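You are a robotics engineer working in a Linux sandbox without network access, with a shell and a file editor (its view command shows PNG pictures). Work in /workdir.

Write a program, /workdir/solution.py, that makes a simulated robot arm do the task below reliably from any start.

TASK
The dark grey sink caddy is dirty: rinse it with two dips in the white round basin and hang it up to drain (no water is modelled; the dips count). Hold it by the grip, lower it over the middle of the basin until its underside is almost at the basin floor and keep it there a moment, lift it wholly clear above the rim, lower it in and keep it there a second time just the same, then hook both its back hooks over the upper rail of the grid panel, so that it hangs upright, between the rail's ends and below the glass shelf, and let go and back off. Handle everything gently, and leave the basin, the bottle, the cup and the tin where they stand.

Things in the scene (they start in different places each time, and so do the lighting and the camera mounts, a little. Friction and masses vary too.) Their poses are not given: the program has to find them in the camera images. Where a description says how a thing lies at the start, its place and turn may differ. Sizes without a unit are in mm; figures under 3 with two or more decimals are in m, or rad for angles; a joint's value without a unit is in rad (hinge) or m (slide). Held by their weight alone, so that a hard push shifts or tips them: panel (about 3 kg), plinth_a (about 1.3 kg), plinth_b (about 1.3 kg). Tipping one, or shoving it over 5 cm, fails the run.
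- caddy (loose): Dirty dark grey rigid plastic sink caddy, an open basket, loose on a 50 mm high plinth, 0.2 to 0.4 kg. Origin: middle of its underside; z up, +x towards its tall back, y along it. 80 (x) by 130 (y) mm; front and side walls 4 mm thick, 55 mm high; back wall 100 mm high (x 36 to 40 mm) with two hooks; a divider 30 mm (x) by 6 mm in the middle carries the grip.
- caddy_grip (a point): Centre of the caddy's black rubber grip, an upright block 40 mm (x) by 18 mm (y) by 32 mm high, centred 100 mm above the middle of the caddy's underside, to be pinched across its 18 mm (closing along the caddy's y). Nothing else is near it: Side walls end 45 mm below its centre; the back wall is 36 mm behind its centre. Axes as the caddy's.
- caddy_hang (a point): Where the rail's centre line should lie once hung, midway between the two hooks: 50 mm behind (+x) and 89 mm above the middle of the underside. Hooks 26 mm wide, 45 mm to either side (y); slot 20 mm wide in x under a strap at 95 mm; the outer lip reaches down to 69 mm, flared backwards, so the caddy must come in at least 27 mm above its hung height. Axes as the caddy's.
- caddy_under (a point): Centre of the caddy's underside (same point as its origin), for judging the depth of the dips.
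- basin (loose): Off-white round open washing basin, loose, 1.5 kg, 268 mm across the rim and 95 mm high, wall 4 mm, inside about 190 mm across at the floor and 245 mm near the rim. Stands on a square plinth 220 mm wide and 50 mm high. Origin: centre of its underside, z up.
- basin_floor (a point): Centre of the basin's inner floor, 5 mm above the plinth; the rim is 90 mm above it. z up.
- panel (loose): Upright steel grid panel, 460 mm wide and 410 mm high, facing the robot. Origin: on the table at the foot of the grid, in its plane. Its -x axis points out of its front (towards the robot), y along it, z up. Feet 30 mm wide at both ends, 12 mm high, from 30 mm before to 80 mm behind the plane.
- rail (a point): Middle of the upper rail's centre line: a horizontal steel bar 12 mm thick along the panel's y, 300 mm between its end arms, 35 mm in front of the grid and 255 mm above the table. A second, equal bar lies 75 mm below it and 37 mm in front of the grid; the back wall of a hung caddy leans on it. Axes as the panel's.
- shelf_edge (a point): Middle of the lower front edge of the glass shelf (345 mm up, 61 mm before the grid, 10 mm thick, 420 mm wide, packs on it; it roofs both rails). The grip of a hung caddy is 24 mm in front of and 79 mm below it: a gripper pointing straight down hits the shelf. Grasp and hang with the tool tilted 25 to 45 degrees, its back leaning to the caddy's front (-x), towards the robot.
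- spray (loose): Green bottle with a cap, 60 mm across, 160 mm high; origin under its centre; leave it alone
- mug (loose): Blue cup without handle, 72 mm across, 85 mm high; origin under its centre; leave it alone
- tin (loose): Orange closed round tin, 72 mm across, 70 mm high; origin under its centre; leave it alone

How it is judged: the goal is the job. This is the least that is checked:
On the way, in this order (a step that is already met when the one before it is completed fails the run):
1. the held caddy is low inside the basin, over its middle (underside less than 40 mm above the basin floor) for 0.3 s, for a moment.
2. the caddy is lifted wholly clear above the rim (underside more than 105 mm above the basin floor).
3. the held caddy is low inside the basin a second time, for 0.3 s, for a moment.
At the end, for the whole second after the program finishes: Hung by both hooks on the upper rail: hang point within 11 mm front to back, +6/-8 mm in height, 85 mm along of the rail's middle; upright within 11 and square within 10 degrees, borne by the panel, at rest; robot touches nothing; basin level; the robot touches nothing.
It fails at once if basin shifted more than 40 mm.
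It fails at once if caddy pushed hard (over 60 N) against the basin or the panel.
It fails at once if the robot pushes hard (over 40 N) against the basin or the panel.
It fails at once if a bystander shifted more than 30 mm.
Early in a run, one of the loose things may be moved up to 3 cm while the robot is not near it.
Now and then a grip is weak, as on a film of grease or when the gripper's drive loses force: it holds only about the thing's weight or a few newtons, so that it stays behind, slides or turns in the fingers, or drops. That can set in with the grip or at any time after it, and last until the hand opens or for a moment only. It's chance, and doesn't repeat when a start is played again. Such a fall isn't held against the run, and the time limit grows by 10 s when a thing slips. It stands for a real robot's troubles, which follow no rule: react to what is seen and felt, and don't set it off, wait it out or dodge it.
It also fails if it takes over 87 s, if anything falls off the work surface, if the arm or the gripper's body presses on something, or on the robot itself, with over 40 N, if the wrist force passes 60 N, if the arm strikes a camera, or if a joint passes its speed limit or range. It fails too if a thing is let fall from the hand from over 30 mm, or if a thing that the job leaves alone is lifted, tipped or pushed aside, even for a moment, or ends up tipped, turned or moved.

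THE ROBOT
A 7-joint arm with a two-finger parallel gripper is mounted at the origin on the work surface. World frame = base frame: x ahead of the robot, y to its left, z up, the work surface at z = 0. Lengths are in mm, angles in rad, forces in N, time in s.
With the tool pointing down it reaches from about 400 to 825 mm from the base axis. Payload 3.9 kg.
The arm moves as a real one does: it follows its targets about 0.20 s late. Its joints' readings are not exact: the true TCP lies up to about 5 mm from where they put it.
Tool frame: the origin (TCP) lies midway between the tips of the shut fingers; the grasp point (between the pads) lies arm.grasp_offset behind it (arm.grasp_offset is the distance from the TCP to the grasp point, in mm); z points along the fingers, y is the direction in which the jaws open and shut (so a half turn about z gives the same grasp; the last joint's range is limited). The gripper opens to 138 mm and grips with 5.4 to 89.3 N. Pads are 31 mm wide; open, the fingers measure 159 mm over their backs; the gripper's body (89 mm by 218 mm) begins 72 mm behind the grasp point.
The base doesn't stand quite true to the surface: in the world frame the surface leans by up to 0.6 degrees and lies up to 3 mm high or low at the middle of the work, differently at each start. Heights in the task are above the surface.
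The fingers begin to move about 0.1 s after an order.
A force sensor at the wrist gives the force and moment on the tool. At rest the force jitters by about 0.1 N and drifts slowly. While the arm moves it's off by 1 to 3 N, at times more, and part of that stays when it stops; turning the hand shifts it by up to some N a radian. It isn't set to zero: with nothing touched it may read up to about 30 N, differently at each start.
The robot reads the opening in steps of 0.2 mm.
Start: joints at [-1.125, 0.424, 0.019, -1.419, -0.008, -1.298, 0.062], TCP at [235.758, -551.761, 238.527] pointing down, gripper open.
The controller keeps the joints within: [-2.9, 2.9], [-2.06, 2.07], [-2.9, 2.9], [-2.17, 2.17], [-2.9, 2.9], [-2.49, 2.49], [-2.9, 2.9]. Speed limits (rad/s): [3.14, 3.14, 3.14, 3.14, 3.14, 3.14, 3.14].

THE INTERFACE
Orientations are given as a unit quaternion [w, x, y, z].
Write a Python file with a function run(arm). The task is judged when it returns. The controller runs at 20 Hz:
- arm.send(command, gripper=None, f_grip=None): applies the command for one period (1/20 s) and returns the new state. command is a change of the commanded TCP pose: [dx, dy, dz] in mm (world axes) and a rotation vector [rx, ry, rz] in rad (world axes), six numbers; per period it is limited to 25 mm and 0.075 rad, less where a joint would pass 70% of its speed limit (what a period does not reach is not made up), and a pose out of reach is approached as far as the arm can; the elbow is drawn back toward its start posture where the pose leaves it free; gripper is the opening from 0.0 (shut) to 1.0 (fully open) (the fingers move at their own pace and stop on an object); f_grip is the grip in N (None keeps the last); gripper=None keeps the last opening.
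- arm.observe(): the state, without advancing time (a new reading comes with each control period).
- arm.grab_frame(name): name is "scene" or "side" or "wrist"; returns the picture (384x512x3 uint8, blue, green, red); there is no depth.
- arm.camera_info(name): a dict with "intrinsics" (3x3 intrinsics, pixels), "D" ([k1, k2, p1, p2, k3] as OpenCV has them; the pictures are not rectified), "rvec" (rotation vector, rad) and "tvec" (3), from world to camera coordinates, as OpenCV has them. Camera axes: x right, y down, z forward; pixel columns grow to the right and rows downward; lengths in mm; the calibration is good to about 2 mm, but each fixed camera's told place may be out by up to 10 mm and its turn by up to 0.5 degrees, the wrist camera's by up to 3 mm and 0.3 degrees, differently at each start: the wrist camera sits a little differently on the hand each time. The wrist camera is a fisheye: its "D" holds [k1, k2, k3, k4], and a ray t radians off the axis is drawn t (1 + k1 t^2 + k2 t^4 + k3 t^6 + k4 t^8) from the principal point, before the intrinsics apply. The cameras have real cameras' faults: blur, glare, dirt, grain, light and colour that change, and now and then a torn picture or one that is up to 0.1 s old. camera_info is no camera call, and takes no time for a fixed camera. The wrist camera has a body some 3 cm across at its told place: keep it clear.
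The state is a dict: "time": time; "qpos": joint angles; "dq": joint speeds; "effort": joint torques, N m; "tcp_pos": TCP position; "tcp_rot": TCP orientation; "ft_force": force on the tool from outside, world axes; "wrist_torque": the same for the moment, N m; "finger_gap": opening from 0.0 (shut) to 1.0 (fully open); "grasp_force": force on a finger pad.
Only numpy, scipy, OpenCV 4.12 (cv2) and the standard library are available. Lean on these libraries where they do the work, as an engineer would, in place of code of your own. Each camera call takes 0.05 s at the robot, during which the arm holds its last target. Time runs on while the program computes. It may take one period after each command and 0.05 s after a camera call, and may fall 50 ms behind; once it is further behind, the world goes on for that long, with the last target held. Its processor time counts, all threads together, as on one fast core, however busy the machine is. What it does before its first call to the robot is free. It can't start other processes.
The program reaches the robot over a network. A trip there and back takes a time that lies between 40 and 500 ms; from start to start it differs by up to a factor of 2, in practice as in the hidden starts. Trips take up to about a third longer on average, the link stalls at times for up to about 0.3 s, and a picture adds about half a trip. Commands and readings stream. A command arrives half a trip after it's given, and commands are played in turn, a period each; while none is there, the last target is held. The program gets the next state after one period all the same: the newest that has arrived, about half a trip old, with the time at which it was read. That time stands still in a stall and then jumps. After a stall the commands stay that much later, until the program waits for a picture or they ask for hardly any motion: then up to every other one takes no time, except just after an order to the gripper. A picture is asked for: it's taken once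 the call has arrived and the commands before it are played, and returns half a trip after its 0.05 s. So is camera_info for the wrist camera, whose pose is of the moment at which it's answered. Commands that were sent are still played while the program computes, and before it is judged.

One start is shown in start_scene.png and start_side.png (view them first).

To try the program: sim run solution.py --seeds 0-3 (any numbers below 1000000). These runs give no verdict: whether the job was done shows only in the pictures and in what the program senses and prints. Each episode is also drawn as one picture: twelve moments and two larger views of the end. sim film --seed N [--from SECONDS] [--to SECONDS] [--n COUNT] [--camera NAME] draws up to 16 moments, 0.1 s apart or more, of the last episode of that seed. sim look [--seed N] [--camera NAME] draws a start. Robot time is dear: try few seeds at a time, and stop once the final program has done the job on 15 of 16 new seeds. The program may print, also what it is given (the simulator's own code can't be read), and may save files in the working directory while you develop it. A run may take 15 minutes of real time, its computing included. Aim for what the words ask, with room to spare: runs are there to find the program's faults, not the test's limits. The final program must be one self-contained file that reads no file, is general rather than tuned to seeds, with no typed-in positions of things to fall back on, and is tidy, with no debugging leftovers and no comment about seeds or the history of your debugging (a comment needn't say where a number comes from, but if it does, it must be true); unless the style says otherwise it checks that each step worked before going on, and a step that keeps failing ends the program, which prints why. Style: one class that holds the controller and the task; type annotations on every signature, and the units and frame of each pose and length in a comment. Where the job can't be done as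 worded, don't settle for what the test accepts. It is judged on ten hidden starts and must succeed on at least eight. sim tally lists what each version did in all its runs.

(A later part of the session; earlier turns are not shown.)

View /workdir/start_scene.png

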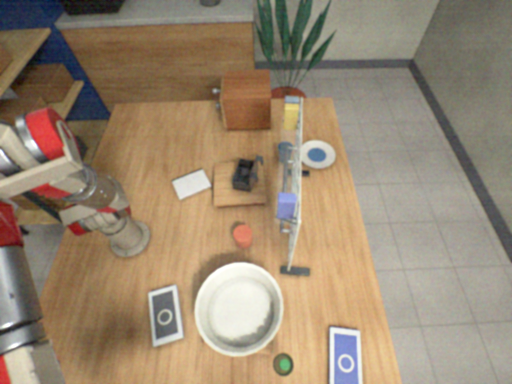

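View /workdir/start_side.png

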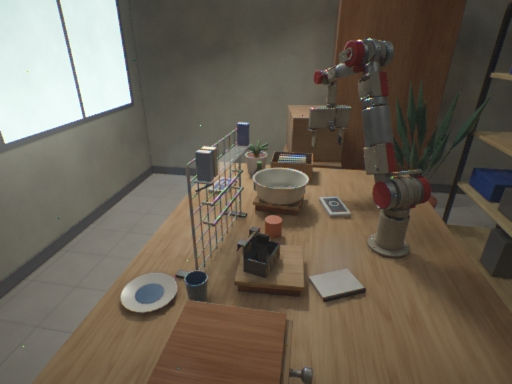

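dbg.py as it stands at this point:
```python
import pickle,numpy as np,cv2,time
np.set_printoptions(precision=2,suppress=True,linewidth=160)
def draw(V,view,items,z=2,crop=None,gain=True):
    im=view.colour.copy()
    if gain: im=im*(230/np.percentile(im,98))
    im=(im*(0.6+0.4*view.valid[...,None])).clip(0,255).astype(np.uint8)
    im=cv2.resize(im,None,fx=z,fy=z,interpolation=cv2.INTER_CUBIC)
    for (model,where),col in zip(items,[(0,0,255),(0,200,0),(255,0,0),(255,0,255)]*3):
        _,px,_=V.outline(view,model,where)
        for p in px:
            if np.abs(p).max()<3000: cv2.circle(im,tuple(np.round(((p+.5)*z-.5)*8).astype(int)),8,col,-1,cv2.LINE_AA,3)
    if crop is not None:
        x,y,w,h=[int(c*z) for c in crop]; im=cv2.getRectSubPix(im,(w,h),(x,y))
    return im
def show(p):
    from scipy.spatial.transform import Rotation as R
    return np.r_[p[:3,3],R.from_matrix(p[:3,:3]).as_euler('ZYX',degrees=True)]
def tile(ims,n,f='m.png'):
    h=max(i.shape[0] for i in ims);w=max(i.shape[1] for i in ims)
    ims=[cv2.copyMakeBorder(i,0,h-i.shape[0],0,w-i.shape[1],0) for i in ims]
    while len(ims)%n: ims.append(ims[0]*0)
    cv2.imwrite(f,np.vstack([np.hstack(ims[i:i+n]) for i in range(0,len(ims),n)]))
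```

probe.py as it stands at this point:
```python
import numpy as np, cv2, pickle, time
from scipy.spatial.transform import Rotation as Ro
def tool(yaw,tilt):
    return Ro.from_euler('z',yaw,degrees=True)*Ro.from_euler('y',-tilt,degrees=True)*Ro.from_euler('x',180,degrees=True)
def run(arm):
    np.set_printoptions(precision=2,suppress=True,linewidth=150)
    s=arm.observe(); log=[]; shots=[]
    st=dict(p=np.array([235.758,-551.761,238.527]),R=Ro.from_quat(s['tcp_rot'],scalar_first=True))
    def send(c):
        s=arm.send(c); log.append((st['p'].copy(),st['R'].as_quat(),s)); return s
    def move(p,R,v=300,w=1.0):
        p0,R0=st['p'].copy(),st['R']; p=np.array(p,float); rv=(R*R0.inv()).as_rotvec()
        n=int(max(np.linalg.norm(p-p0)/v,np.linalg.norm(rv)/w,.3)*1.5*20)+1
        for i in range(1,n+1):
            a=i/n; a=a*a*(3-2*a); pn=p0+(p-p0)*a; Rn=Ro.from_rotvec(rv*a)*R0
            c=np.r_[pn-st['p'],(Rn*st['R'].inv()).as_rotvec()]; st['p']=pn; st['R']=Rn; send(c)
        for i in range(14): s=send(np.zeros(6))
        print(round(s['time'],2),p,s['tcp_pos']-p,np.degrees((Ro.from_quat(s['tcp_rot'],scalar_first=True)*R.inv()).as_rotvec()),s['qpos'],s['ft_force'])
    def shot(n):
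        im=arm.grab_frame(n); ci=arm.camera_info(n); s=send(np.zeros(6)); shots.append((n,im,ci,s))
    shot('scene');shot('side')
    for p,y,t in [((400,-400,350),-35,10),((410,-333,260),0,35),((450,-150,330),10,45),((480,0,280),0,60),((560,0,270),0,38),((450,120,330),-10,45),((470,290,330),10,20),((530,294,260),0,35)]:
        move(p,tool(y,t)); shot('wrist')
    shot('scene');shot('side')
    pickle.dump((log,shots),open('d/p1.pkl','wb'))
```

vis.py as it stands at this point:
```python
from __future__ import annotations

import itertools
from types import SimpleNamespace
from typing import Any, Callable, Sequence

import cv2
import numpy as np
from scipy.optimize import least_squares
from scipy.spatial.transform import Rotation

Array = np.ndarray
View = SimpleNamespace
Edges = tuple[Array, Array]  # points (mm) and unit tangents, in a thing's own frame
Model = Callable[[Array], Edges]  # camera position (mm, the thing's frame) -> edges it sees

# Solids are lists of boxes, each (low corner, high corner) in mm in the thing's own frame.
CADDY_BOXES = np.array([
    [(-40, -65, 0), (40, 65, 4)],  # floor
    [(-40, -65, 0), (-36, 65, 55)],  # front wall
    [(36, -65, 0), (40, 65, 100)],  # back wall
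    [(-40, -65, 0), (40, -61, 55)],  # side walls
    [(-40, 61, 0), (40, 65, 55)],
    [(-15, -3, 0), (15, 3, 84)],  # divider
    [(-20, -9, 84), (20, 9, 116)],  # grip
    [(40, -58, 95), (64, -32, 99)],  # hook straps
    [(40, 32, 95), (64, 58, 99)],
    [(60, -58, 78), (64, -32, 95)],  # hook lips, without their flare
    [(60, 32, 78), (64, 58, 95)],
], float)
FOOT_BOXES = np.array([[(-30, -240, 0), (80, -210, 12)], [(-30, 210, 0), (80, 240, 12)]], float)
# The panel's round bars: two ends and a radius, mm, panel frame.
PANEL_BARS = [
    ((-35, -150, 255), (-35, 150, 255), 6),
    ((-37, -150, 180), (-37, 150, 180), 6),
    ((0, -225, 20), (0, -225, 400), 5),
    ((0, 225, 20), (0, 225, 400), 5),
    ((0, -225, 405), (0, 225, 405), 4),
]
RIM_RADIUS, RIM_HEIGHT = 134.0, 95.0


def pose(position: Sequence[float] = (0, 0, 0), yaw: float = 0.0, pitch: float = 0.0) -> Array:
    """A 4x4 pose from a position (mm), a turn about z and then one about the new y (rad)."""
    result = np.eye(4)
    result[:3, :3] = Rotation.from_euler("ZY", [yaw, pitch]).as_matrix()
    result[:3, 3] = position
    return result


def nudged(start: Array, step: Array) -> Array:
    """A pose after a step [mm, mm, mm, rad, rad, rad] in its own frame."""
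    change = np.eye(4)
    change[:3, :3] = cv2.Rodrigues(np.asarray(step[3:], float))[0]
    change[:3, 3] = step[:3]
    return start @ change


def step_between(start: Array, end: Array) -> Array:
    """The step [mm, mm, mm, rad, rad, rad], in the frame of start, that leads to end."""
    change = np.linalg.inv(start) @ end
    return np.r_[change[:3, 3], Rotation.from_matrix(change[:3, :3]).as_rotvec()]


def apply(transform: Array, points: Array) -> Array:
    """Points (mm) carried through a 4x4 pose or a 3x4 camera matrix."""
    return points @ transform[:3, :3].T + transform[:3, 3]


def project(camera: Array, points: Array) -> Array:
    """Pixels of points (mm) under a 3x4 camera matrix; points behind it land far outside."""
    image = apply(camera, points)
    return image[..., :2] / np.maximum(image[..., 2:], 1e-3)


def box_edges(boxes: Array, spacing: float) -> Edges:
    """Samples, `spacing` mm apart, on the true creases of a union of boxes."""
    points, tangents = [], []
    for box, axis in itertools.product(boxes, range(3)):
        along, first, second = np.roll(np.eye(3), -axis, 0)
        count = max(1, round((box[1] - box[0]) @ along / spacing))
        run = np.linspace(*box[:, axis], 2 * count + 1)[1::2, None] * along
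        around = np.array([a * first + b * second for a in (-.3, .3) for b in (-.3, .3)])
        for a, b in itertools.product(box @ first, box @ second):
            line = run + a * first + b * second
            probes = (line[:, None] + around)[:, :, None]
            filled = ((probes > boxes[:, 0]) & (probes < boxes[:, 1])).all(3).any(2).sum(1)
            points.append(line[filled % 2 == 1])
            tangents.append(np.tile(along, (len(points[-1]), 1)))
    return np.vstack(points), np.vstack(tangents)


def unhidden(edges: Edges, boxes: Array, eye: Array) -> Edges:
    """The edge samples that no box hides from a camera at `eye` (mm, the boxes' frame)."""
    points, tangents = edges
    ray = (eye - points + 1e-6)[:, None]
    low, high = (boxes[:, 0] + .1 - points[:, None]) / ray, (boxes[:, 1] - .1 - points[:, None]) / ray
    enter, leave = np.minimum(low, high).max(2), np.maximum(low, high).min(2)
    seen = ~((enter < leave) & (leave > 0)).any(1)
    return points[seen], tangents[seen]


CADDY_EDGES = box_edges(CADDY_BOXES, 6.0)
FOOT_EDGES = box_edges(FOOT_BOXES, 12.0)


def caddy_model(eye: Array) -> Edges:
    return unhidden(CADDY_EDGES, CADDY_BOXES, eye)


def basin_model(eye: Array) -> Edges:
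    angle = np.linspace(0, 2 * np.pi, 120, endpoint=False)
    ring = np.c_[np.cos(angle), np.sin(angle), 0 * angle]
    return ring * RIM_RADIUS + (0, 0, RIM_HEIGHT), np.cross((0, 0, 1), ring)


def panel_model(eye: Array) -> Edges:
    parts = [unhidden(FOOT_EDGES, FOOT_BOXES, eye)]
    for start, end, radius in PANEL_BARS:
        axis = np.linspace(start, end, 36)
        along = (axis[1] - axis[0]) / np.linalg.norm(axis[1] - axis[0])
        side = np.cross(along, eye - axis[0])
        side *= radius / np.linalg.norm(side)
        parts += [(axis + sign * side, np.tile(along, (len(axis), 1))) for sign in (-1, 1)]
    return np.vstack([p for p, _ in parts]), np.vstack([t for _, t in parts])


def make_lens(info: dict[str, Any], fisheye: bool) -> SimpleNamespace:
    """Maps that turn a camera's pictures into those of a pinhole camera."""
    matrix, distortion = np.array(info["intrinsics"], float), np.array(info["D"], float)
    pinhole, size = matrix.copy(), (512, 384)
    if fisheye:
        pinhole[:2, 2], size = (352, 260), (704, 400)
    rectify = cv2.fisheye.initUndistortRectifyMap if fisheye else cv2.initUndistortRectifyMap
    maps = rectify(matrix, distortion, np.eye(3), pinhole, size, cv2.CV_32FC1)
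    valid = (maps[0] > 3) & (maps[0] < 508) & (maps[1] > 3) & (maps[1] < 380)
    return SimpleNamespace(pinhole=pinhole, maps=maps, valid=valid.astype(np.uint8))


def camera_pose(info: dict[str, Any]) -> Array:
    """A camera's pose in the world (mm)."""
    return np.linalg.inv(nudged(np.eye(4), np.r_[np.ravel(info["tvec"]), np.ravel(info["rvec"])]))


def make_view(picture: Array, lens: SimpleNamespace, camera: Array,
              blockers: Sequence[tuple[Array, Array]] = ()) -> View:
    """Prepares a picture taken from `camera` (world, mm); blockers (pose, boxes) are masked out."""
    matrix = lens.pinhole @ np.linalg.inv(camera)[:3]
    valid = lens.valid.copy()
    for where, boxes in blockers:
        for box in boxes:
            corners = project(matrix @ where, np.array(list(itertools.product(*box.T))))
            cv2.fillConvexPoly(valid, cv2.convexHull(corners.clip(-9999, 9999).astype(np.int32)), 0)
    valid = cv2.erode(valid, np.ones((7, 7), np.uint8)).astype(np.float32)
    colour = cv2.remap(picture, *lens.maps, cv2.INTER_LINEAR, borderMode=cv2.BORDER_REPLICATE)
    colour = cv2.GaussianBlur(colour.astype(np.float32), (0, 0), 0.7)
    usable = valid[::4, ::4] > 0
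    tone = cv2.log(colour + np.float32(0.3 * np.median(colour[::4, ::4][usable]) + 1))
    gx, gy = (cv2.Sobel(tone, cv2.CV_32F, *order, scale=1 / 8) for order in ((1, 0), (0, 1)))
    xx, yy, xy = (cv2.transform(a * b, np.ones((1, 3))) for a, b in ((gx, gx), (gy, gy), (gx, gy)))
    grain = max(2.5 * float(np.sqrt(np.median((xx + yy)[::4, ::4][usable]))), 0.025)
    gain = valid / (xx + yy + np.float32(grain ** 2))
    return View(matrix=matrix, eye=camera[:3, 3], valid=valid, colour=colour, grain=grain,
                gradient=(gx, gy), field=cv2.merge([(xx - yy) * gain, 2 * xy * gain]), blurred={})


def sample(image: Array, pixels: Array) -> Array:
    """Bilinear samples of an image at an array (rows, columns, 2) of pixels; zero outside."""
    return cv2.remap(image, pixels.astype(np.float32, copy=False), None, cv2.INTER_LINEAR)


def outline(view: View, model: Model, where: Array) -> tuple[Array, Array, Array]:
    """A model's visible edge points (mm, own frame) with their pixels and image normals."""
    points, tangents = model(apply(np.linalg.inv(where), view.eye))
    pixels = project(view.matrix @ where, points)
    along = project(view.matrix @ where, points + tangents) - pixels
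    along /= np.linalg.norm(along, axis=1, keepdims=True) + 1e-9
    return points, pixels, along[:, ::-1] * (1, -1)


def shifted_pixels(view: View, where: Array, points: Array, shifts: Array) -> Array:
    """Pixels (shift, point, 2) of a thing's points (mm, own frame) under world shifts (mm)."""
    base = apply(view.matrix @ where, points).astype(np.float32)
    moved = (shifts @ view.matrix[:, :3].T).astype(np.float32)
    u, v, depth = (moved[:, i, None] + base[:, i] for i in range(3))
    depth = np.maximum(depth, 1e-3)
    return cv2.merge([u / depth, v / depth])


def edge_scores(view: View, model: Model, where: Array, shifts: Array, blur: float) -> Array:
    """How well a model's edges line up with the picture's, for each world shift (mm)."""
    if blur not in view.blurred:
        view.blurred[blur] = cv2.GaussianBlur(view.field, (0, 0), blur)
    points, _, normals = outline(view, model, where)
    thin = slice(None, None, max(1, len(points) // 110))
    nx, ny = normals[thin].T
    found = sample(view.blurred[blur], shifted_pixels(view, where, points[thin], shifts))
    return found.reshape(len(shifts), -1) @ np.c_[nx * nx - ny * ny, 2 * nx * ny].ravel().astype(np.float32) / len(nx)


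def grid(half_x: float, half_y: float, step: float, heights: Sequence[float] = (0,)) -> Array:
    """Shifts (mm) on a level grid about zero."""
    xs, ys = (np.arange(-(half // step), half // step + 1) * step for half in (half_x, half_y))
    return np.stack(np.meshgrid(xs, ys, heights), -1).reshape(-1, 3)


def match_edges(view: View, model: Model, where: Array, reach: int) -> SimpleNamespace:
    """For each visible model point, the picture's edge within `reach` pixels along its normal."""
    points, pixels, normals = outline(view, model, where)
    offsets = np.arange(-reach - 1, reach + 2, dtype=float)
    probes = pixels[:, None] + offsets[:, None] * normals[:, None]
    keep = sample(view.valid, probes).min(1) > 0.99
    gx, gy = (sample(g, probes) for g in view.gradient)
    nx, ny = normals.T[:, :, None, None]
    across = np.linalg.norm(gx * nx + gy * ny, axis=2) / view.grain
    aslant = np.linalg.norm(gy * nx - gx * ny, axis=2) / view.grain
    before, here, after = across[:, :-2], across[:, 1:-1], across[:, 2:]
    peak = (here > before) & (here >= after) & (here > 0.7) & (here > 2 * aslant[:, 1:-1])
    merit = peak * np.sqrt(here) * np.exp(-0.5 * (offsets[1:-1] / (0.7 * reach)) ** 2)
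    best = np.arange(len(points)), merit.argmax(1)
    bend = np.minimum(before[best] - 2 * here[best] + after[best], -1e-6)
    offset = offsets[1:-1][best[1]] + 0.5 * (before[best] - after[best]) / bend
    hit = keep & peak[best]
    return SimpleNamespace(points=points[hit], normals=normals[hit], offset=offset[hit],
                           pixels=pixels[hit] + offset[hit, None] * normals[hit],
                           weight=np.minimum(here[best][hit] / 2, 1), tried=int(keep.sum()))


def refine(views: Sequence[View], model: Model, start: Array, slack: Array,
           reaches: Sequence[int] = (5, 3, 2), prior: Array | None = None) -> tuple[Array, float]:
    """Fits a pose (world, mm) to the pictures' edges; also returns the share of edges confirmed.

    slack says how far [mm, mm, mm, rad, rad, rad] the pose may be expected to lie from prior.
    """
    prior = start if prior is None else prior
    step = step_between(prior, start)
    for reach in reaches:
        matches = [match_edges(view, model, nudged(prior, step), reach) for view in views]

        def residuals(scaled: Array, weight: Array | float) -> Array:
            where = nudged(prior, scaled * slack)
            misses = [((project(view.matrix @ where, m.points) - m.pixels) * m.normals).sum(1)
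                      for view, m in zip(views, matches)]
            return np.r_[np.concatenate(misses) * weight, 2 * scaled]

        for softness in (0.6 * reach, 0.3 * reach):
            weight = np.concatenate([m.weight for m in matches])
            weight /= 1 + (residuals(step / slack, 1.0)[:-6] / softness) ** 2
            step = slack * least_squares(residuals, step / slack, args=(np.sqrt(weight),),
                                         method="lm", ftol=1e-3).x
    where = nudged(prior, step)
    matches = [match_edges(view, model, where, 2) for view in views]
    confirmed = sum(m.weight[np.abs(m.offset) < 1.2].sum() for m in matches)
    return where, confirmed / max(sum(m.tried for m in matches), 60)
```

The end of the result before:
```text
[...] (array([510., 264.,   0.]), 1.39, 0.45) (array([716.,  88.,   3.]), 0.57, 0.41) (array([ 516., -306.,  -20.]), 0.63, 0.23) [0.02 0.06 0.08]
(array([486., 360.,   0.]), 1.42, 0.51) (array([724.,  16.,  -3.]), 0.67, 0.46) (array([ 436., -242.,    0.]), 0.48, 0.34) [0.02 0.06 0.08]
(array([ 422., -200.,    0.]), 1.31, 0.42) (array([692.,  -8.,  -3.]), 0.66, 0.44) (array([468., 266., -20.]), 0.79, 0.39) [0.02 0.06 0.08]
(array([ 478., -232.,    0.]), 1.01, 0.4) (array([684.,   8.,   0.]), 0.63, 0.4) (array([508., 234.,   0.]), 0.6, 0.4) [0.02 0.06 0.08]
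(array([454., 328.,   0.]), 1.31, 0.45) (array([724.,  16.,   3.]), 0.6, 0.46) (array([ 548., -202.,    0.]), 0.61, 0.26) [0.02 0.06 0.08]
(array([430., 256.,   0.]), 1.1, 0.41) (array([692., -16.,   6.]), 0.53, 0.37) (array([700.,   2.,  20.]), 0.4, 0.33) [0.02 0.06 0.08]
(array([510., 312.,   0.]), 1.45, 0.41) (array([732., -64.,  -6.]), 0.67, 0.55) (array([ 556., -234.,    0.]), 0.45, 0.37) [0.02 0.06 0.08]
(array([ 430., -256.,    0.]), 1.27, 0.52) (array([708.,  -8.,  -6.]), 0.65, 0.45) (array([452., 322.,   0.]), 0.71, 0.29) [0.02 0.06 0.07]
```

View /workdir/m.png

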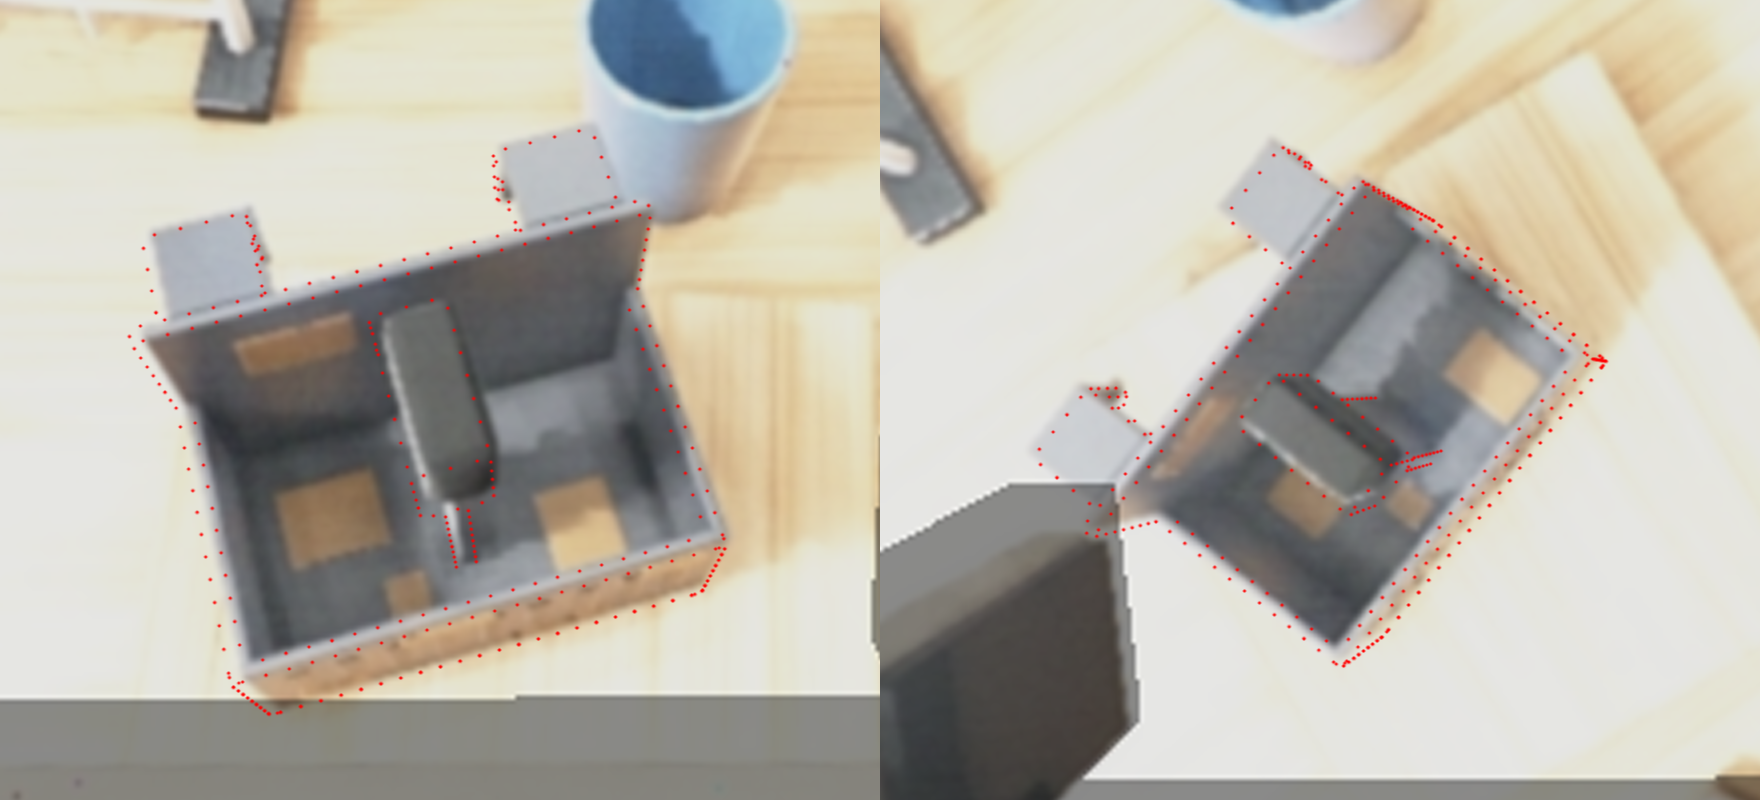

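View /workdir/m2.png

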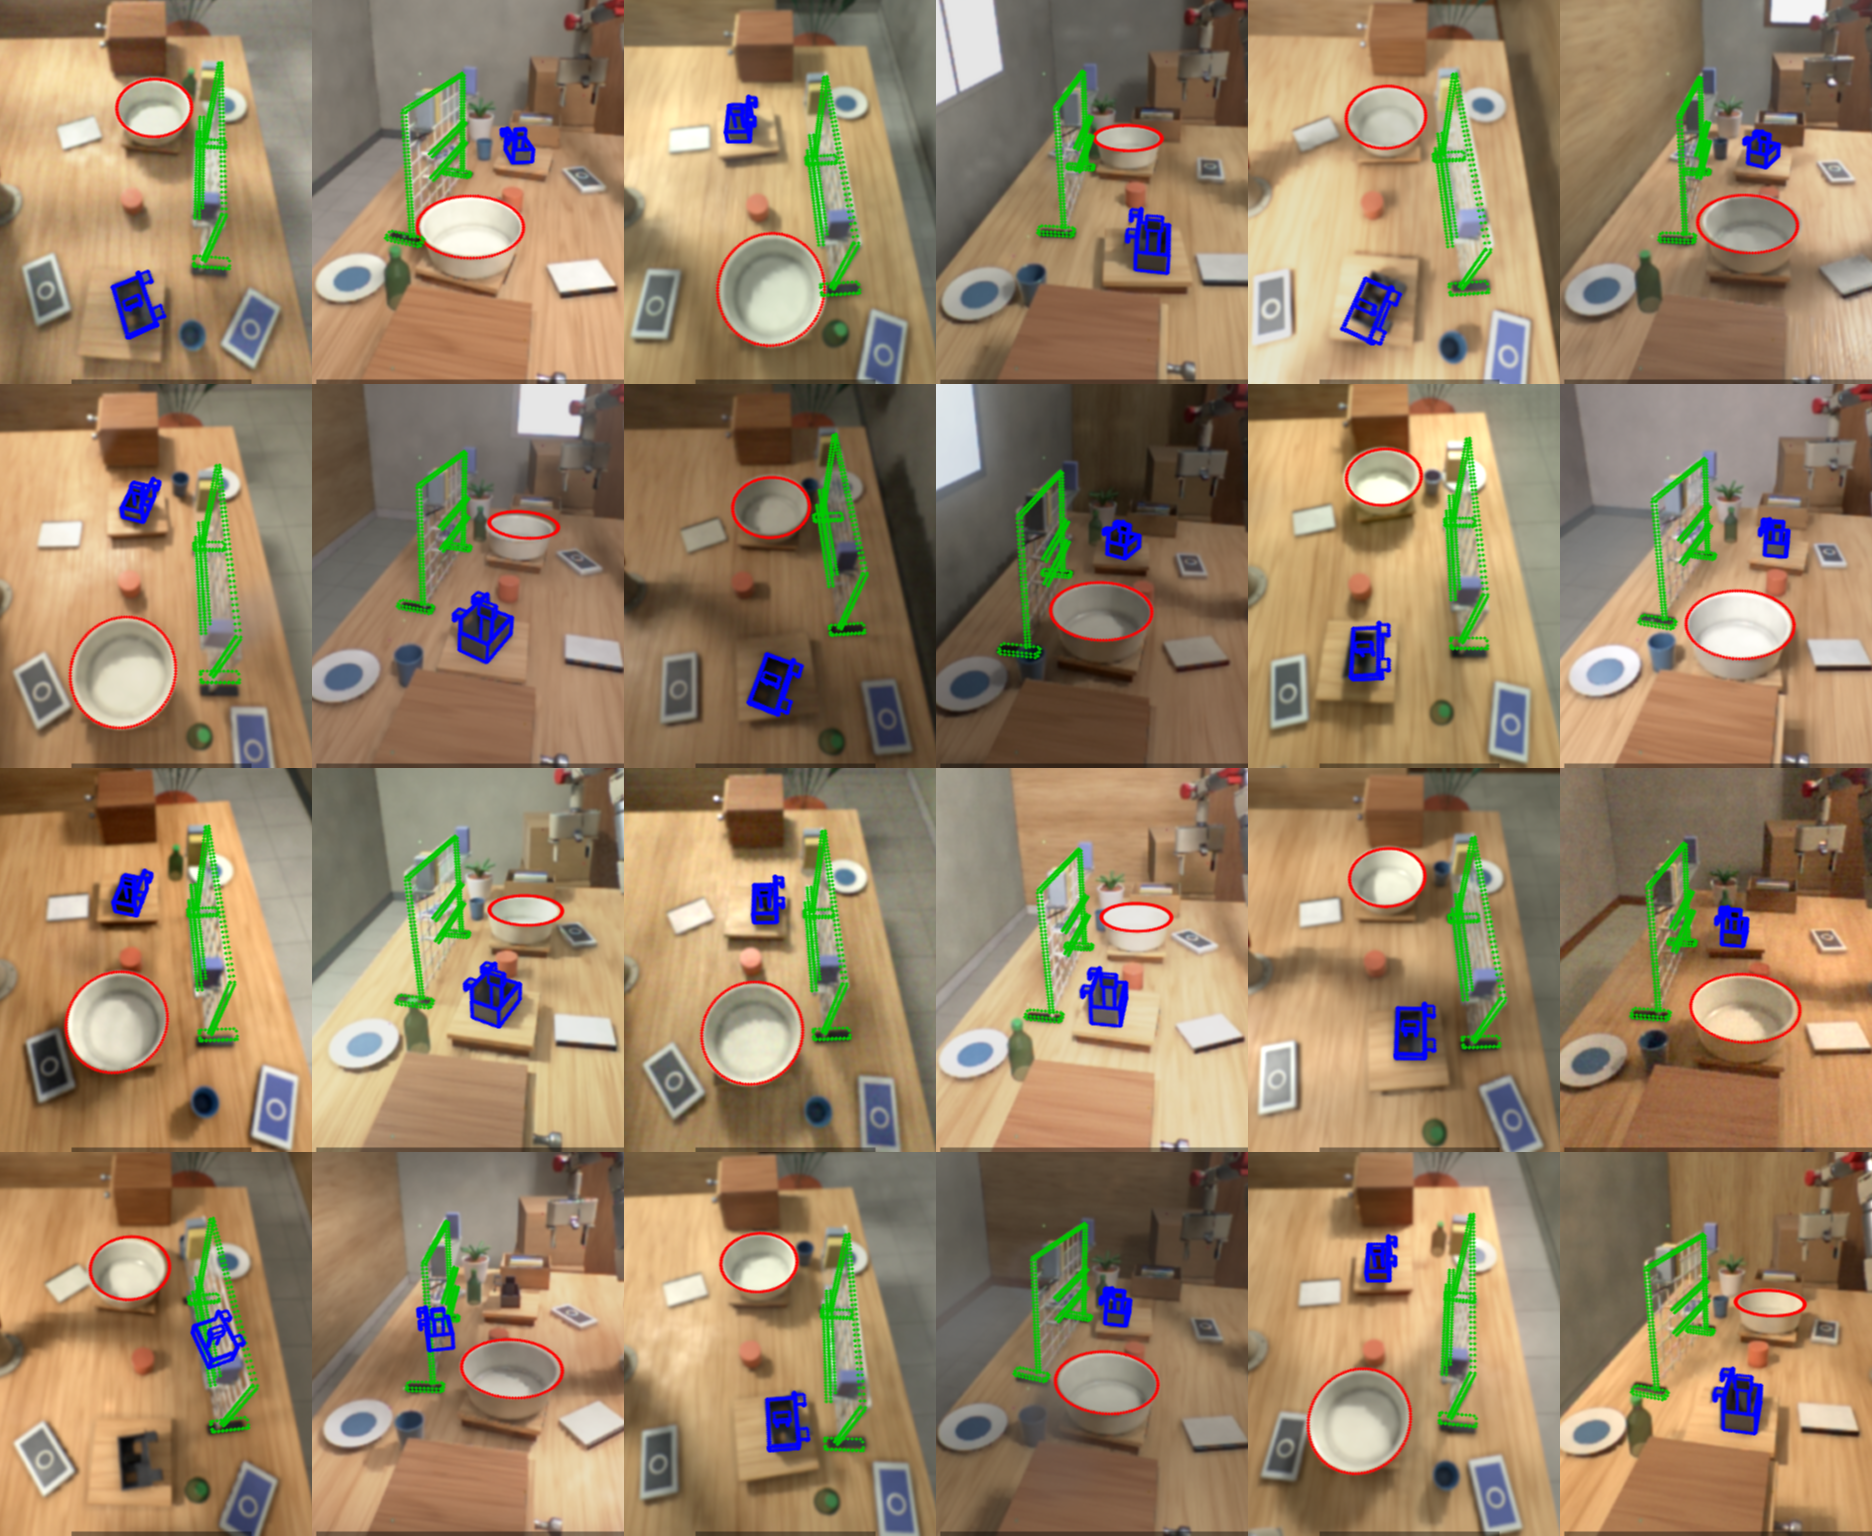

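```bash
cd /workdir; python3 - <<'E'
s=open('probe.py').read()
a=s.index("    shot('scene');shot('side')")
s=s[:a]+'''    move((400,-400,350),tool(-20,10))
    move((450,0,250),tool(0,15))
    for t in (25,30,35,40): move((450,0,250),tool(0,t),w=.4)
    move((450,0,250),tool(0,15))
    move((400,250,250),tool(0,25))
    for t in (35,40,45): move((400,250,250),tool(0,t),w=.4)
    pickle.dump((log,shots),open('d/p2.pkl','wb'))
'''
open('probe2.py','w').write(s)
s=open('vis.py').read()
s=s.replace('''        def residuals(scaled: Array, weight: Array | float) -> Array:
            where = nudged(prior, scaled * slack)
''','''        def residuals(change: Array, weight: Array | float) -> Array:
            scaled = step / slack + change
            where = nudged(prior, scaled * slack)
''').replace("residuals(step / slack, 1.0)","residuals(np.zeros(6), 1.0)").replace('''step = slack * least_squares(residuals, step / slack, args=(np.sqrt(weight),),
                                         method="lm", ftol=1e-3).x''','''step = step + slack * least_squares(residuals, np.zeros(6), args=(np.sqrt(weight),),
                                                method="lm", ftol=1e-3).x''')
open('vis.py','w').write(s)
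E
python3 t1.py; sim run probe2.py --seeds 1
```

View /workdir/m.png

```text
0.01052248477935791 [0.025, 0.025, 0.025, 0.025, 0.025, 0.025, 0.025080584455281496, 0.025]
search 0.4280766 [ 468. -329.   50.   15.    0.    0.]
0.023713350296020508
[ 470.24 -330.36   47.38   15.23    0.05   -0.  ] 0.8066789061929613 0.011992692947387695
[ 469.77 -327.37   49.21   15.12    0.29    0.85] 0.6335797547927172
search 0.9687265 [695. -20.   0.  -6.   0.   0.]
0.09350776672363281
[694.23 -19.17  -0.18  -5.58   0.27   0.7 ] 0.5503624063309813
[692.8  -19.41   0.66  -5.79   0.22   0.66] 0.6763879588821626
[693.91 -18.63  -0.29  -5.57   0.44   0.79] 0.6505840582219846
[692.59 -19.82   2.42  -5.96   0.39  -0.03] 0.5379151661466847
[694.08 -16.01   2.71  -4.99  -0.03   1.31] 0.5357508181037115
[695.03 -18.03  -0.92  -5.65   0.59   1.  ] 0.540129239471436
[695.63 -19.12  -4.44  -5.54   0.91   0.6 ] 0.5555373965920529
search 0.35845107 [529. 303.  50.   0.   0.   0.]
[526.4  303.26  51.43  -0.     0.01   0.08] 0.803160824537532
[526.83 303.79  52.51  -0.     0.1    0.1 ] 0.7756177692332215
seed 1: ran (18.37 s)
  peaks (forces smoothed over 0.04 s; joint_speed as a share of its limit): {'wrist_N': 3.41, 'joint_speed': 0.65}
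  printed:
    1.85 [ 400. -400.  350.] [-0.42  0.68  0.13] [-0.43 -0.13 -0.27] [-0.9   0.19  0.17 -1.47  0.03 -1.32 -0.39] [ 2.26 -5.93 -2.83]
    4.62 [450.   0. 250.] [-0.8   0.36 -0.33] [-0.33 -0.25 -0.28] [-0.18 -0.07  0.26 -2.03 -0.02 -0.91  0.1 ] [ 2.28 -5.35 -3.07]
    6.04 [450.   0. 250.] [ 0.2  -4.43  0.19] [-0.24 -0.29 -0.95] [ 0.03 -0.14  0.06 -2.15 -0.07 -0.69  0.16] [ 1.39 -5.59 -2.62]
    7.24 [450.   0. 250.] [-0.41  3.36  0.81] [-0.16  0.35 -0.02] [ 0.83 -0.14 -0.59 -2.17 -0.34 -0.61  0.47] [ 0.83 -5.4  -3.3 ]
    8.45 [450.   0. 250.] [15.78 -1.45 11.97] [-0.05  1.78 -0.36] [ 1.16 -0.17 -0.84 -2.17 -0.54 -0.59  0.68] [ 0.81 -4.99 -2.79]
    9.65 [450.   0. 250.] [34.66 -3.01 25.47] [ 0.14  3.15 -0.17] [ 1.14 -0.17 -0.84 -2.17 -0.59 -0.53  0.7 ] [ 0.63 -5.01 -2.56]
    11.05 [450.   0. 250.] [33.75 -4.91 21.84] [-0.3   1.46 -0.48] [ 0.81  0.2  -0.83 -1.76  0.16 -1.01 -0.05] [ 1.95 -4.79 -3.14]
    13.04 [400. 250. 250.] [33.66 -4.22 26.04] [ 0.04  1.22 -0.34] [ 1.1   0.06 -0.34 -1.92 -0.35 -0.89  0.96] [ 1.44 -5.25 -2.54]
    14.45 [400. 250. 250.] [34.38 -5.36 24.81] [-0.02  1.3  -0.48] [ 1.16 -0.01 -0.29 -2.08 -0.66 -0.78  1.29] [ 0.11 -5.02 -2.65]
    15.65 [400. 250. 250.] [34.01 -4.71 25.25] [ 0.08  1.27 -0.39] [ 1.25 -0.02 -0.33 -2.16 -0.84 -0.74  1.49] [ 0.37 -5.34 -2.86]
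    16.84 [400. 250. 250.] [33.66 -2.67 25.03] [ 0.48  1.44 -0.14] [ 1.94  0.08 -0.97 -2.17 -0.94 -0.69  1.68] [-0.   -5.23 -2.77]
seed 1 drawn, picture: /workdir/pics/film_14_1.png
1 run
```

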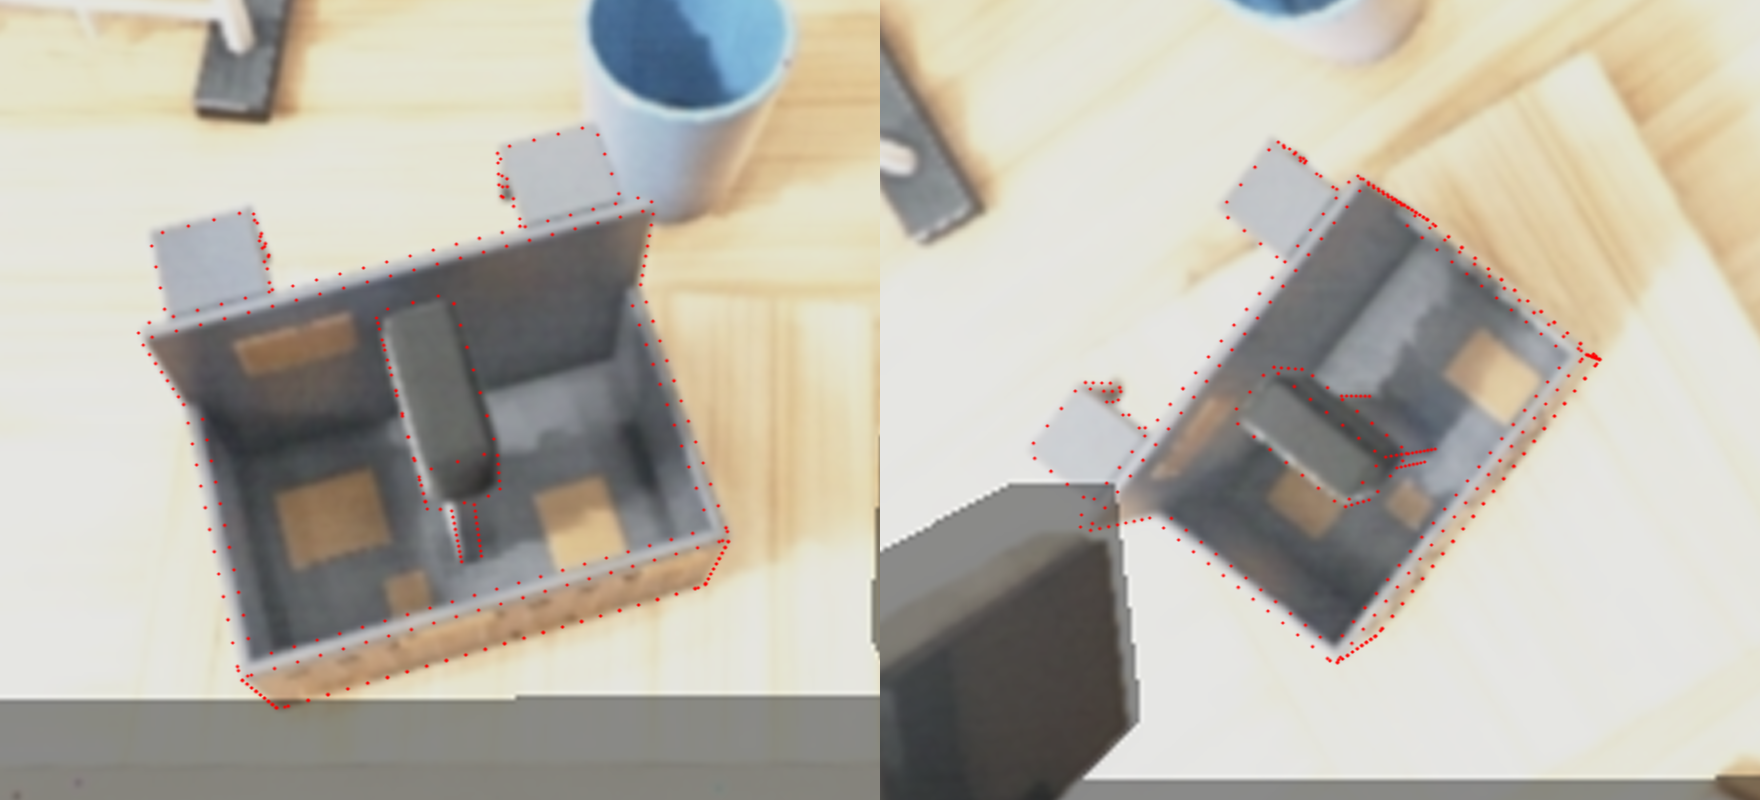

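```bash
cd /workdir; cat > t3.py <<'E'
from dbg import *
import vis as V,glob
from vis import *
START=np.array([-1.125, 0.424, 0.019, -1.419, -0.008, -1.298, 0.062])
AX=np.array([(0,0,1),(0,1,0),(0,0,1),(0,-1,0),(0,0,1),(0,-1,0),(0,0,1)],float)
LINK=np.array([(0,65.6,233.9),(0,0,501.9),(0,-57.04,0),(0,0,406.12),(0,-41.37,0),(0,0,342.84),(0,0,0)])
def fk(q):
    T=np.eye(4)
    for a,l,x in zip(AX,LINK,q):
        T[:3,:3]=T[:3,:3]@cv2.Rodrigues(a*x)[0];T[:3,3]+=T[:3,:3]@l
    T[:3,:2]*=-1
    return T
print(show(fk(START)))
def ik(T):
    def r(q):
        F=fk(q);return np.r_[(F[:3,3]-T[:3,3])/300,(F[:3,:3]-T[:3,:3]).ravel(),.05*(q[2]-START[2])]
    g=START.copy();g[0]=np.arctan2(T[1,3],T[0,3])
    return least_squares(r,g,method='lm',xtol=1e-4).x
def tool(p,y,t): return pose(p,y,-t)@np.diag([1,-1,-1,1.])
log,sh=pickle.load(open('d/p1.pkl','rb'))
for n,im,ci,s in sh[2:10]:
    t=time.time();q=ik(fk(s['qpos']));print(s['qpos'],q,time.time()-t)
def search(views,model,c,yaws,sh,blur):
    S=np.array([sum(edge_scores(v,model,pose(c,y),sh,blur)+DW*dark_scores(v,DK,pose(c,y),sh) for v in views) for y in yaws])
    j,i=np.unravel_index(S.argmax(),S.shape)
    far=np.linalg.norm(sh-sh[i],axis=1)>60
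    return pose(c+sh[i],yaws[j]),S.max(),S[:,far].max() if far.any() else 0
def dark_scores(v,pts,w,sh):
    if not hasattr(v,'dark'):
        b=cv2.log(v.colour.max(2)+5); small=cv2.resize(b,None,fx=.125,fy=.125,interpolation=cv2.INTER_AREA)
        from scipy.ndimage import percentile_filter
        lvl=cv2.resize(percentile_filter(small,65,9),b.shape[::-1])
        v.dark=((lvl-b)/.7).clip(0,1)*v.valid
    return sample(v.dark,shifted_pixels(v,w,pts,sh)).mean(1)
ims=[];DW=.5
for f in sorted(glob.glob('d/fix_*')):
    d=pickle.load(open(f,'rb'))
    W=[make_view(d[n][0],make_lens(d[n][1],False),camera_pose(d[n][1])) for n in ('scene','side')]
    DK=np.array([(x,y,8.) for x in range(-20,80,10) for y in(-225,225)])
    p=search(W,panel_model,np.array([700,0,0.]),np.radians(np.arange(-24,25,3)),grid(130,150,8),1.5)
    DK=np.array([(x,y,z) for x in(-30,0,30.) for y in(-55,-20,20,55) for z in (10,45)]+[(38,y,85) for y in(-50,-20,20,50)]+[(0,0,100)])
    c=max([search(W,caddy_model,np.array([500,y,50.]),np.radians(np.arange(-40,41,10)),grid(200,250,8),1.5) for y in(-250,250)],key=lambda a:a[1])
    w=c[0];out=[]
    for t in (33,30,27,25,22,20,15):
        out.append(ik(w@tool((0,0,100),0,np.radians(t))@pose((0,0,11.5)))[3])
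    print(*[(show(a[0])[[0,1,3]],round(float(a[1]),2),round(float(a[2]),2)) for a in (p,c)],np.array(out))
    it=[(panel_model,p[0]),(caddy_model,c[0])]
    ims.append(np.hstack([draw(V,W[0],it,1.2,(260,224,260,320)),draw(V,W[1],it,1.2,(240,224,260,320))]))
tile(ims,3,'m2.png')
E
python3 t3.py
```

```text
[ 235.87 -551.84  238.91  -66.89   -0.04 -179.99]
[-0.83  0.18  0.11 -1.48 -0.01 -1.29 -0.09] [-0.75  0.19  0.02 -1.47  0.01 -1.3  -0.11] 0.004442930221557617
[-0.94  0.07 -0.   -1.94  0.67 -0.85 -1.3 ] [-0.96  0.07  0.02 -1.94  0.66 -0.85 -1.3 ] 0.005234956741333008
[-0.64 -0.19 -0.02 -2.08  0.79 -0.82 -1.25] [-0.69 -0.19  0.02 -2.09  0.8  -0.83 -1.26] 0.0053555965423583984
[ 0.32 -0.18 -0.52 -2.17  0.63 -0.29 -0.83] [-0.41 -0.21  0.02 -2.21  0.97 -0.46 -1.19] 0.005177736282348633
[ 0.08  0.11 -0.29 -1.77  0.3  -0.77 -0.4 ] [-0.2   0.07  0.02 -1.81  0.24 -0.76 -0.36] 0.003777742385864258
[ 0.21 -0.28  0.07 -2.07 -0.29 -0.73  0.56] [ 0.28 -0.28  0.02 -2.07 -0.32 -0.74  0.59] 0.005112886428833008
[ 0.39  0.09  0.07 -1.56 -0.   -1.26  0.25] [ 0.44  0.09  0.02 -1.55  0.   -1.26  0.25] 0.003807544708251953
[ 0.52  0.1  -0.01 -1.83 -0.25 -0.77  0.61] [ 0.5   0.09  0.02 -1.83 -0.25 -0.77  0.62] 0.0044171810150146484
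(array([700.,   0.,  -6.]), 1.26, 0.79) (array([ 468., -330.,   10.]), 1.52, 0.96) [-1.92 -1.9  -1.88 -1.86 -1.84 -1.83 -1.79]
(array([676., -40.,   3.]), 1.39, 0.83) (array([388., 306.,   0.]), 1.75, 1.0) [-2.3  -2.26 -2.22 -2.19 -2.15 -2.12 -2.05]
(array([692., -48.,   6.]), 1.3, 0.81) (array([ 476., -322.,  -20.]), 1.35, 0.93) [-2.09 -2.06 -2.02 -2.   -1.96 -1.93 -1.86]
(array([716., -40.,  -3.]), 1.04, 0.69) (array([500., 346., -30.]), 1.49, 1.0) [-1.82 -1.8  -1.78 -1.76 -1.74 -1.72 -1.68]
(array([716.,  88.,   3.]), 1.31, 0.75) (array([ 516., -306.,  -20.]), 1.59, 0.85) [-2.05 -2.02 -1.98 -1.95 -1.91 -1.88 -1.81]
(array([724.,   0.,  -3.]), 1.38, 0.86) (array([ 428., -250.,  -10.]), 1.5, 1.0) [-2.23 -2.2  -2.17 -2.15 -2.12 -2.1  -2.04]
(array([692., -16.,  -6.]), 1.37, 1.0) (array([468., 274., -20.]), 1.76, 1.03) [-2.1  -2.07 -2.04 -2.02 -1.99 -1.96 -1.9 ]
(array([684.,   8.,   0.]), 1.26, 0.94) (array([508., 234., -10.]), 1.6, 0.97) [-2.17 -2.13 -2.08 -2.05 -2.01 -1.98 -1.9 ]
(array([724.,  16.,   3.]), 1.35, 0.94) (array([ 548., -202.,    0.]), 1.53, 0.93) [-2.04 -2.01 -1.98 -1.95 -1.92 -1.89 -1.83]
(array([692., -16.,   6.]), 1.18, 0.8) (array([ 476., -346.,    0.]), 1.24, 0.77) [-1.94 -1.92 -1.89 -1.87 -1.85 -1.83 -1.77]
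(array([732., -48.,  -3.]), 1.22, 0.83) (array([ 556., -226.,   10.]), 1.65, 0.97) [-1.94 -1.91 -1.88 -1.86 -1.83 -1.81 -1.76]
(array([708., -32.,  -9.]), 1.37, 0.78) (array([452., 322.,   0.]), 1.67, 1.04) [-2.18 -2.14 -2.09 -2.06 -2.02 -1.99 -1.91]
```

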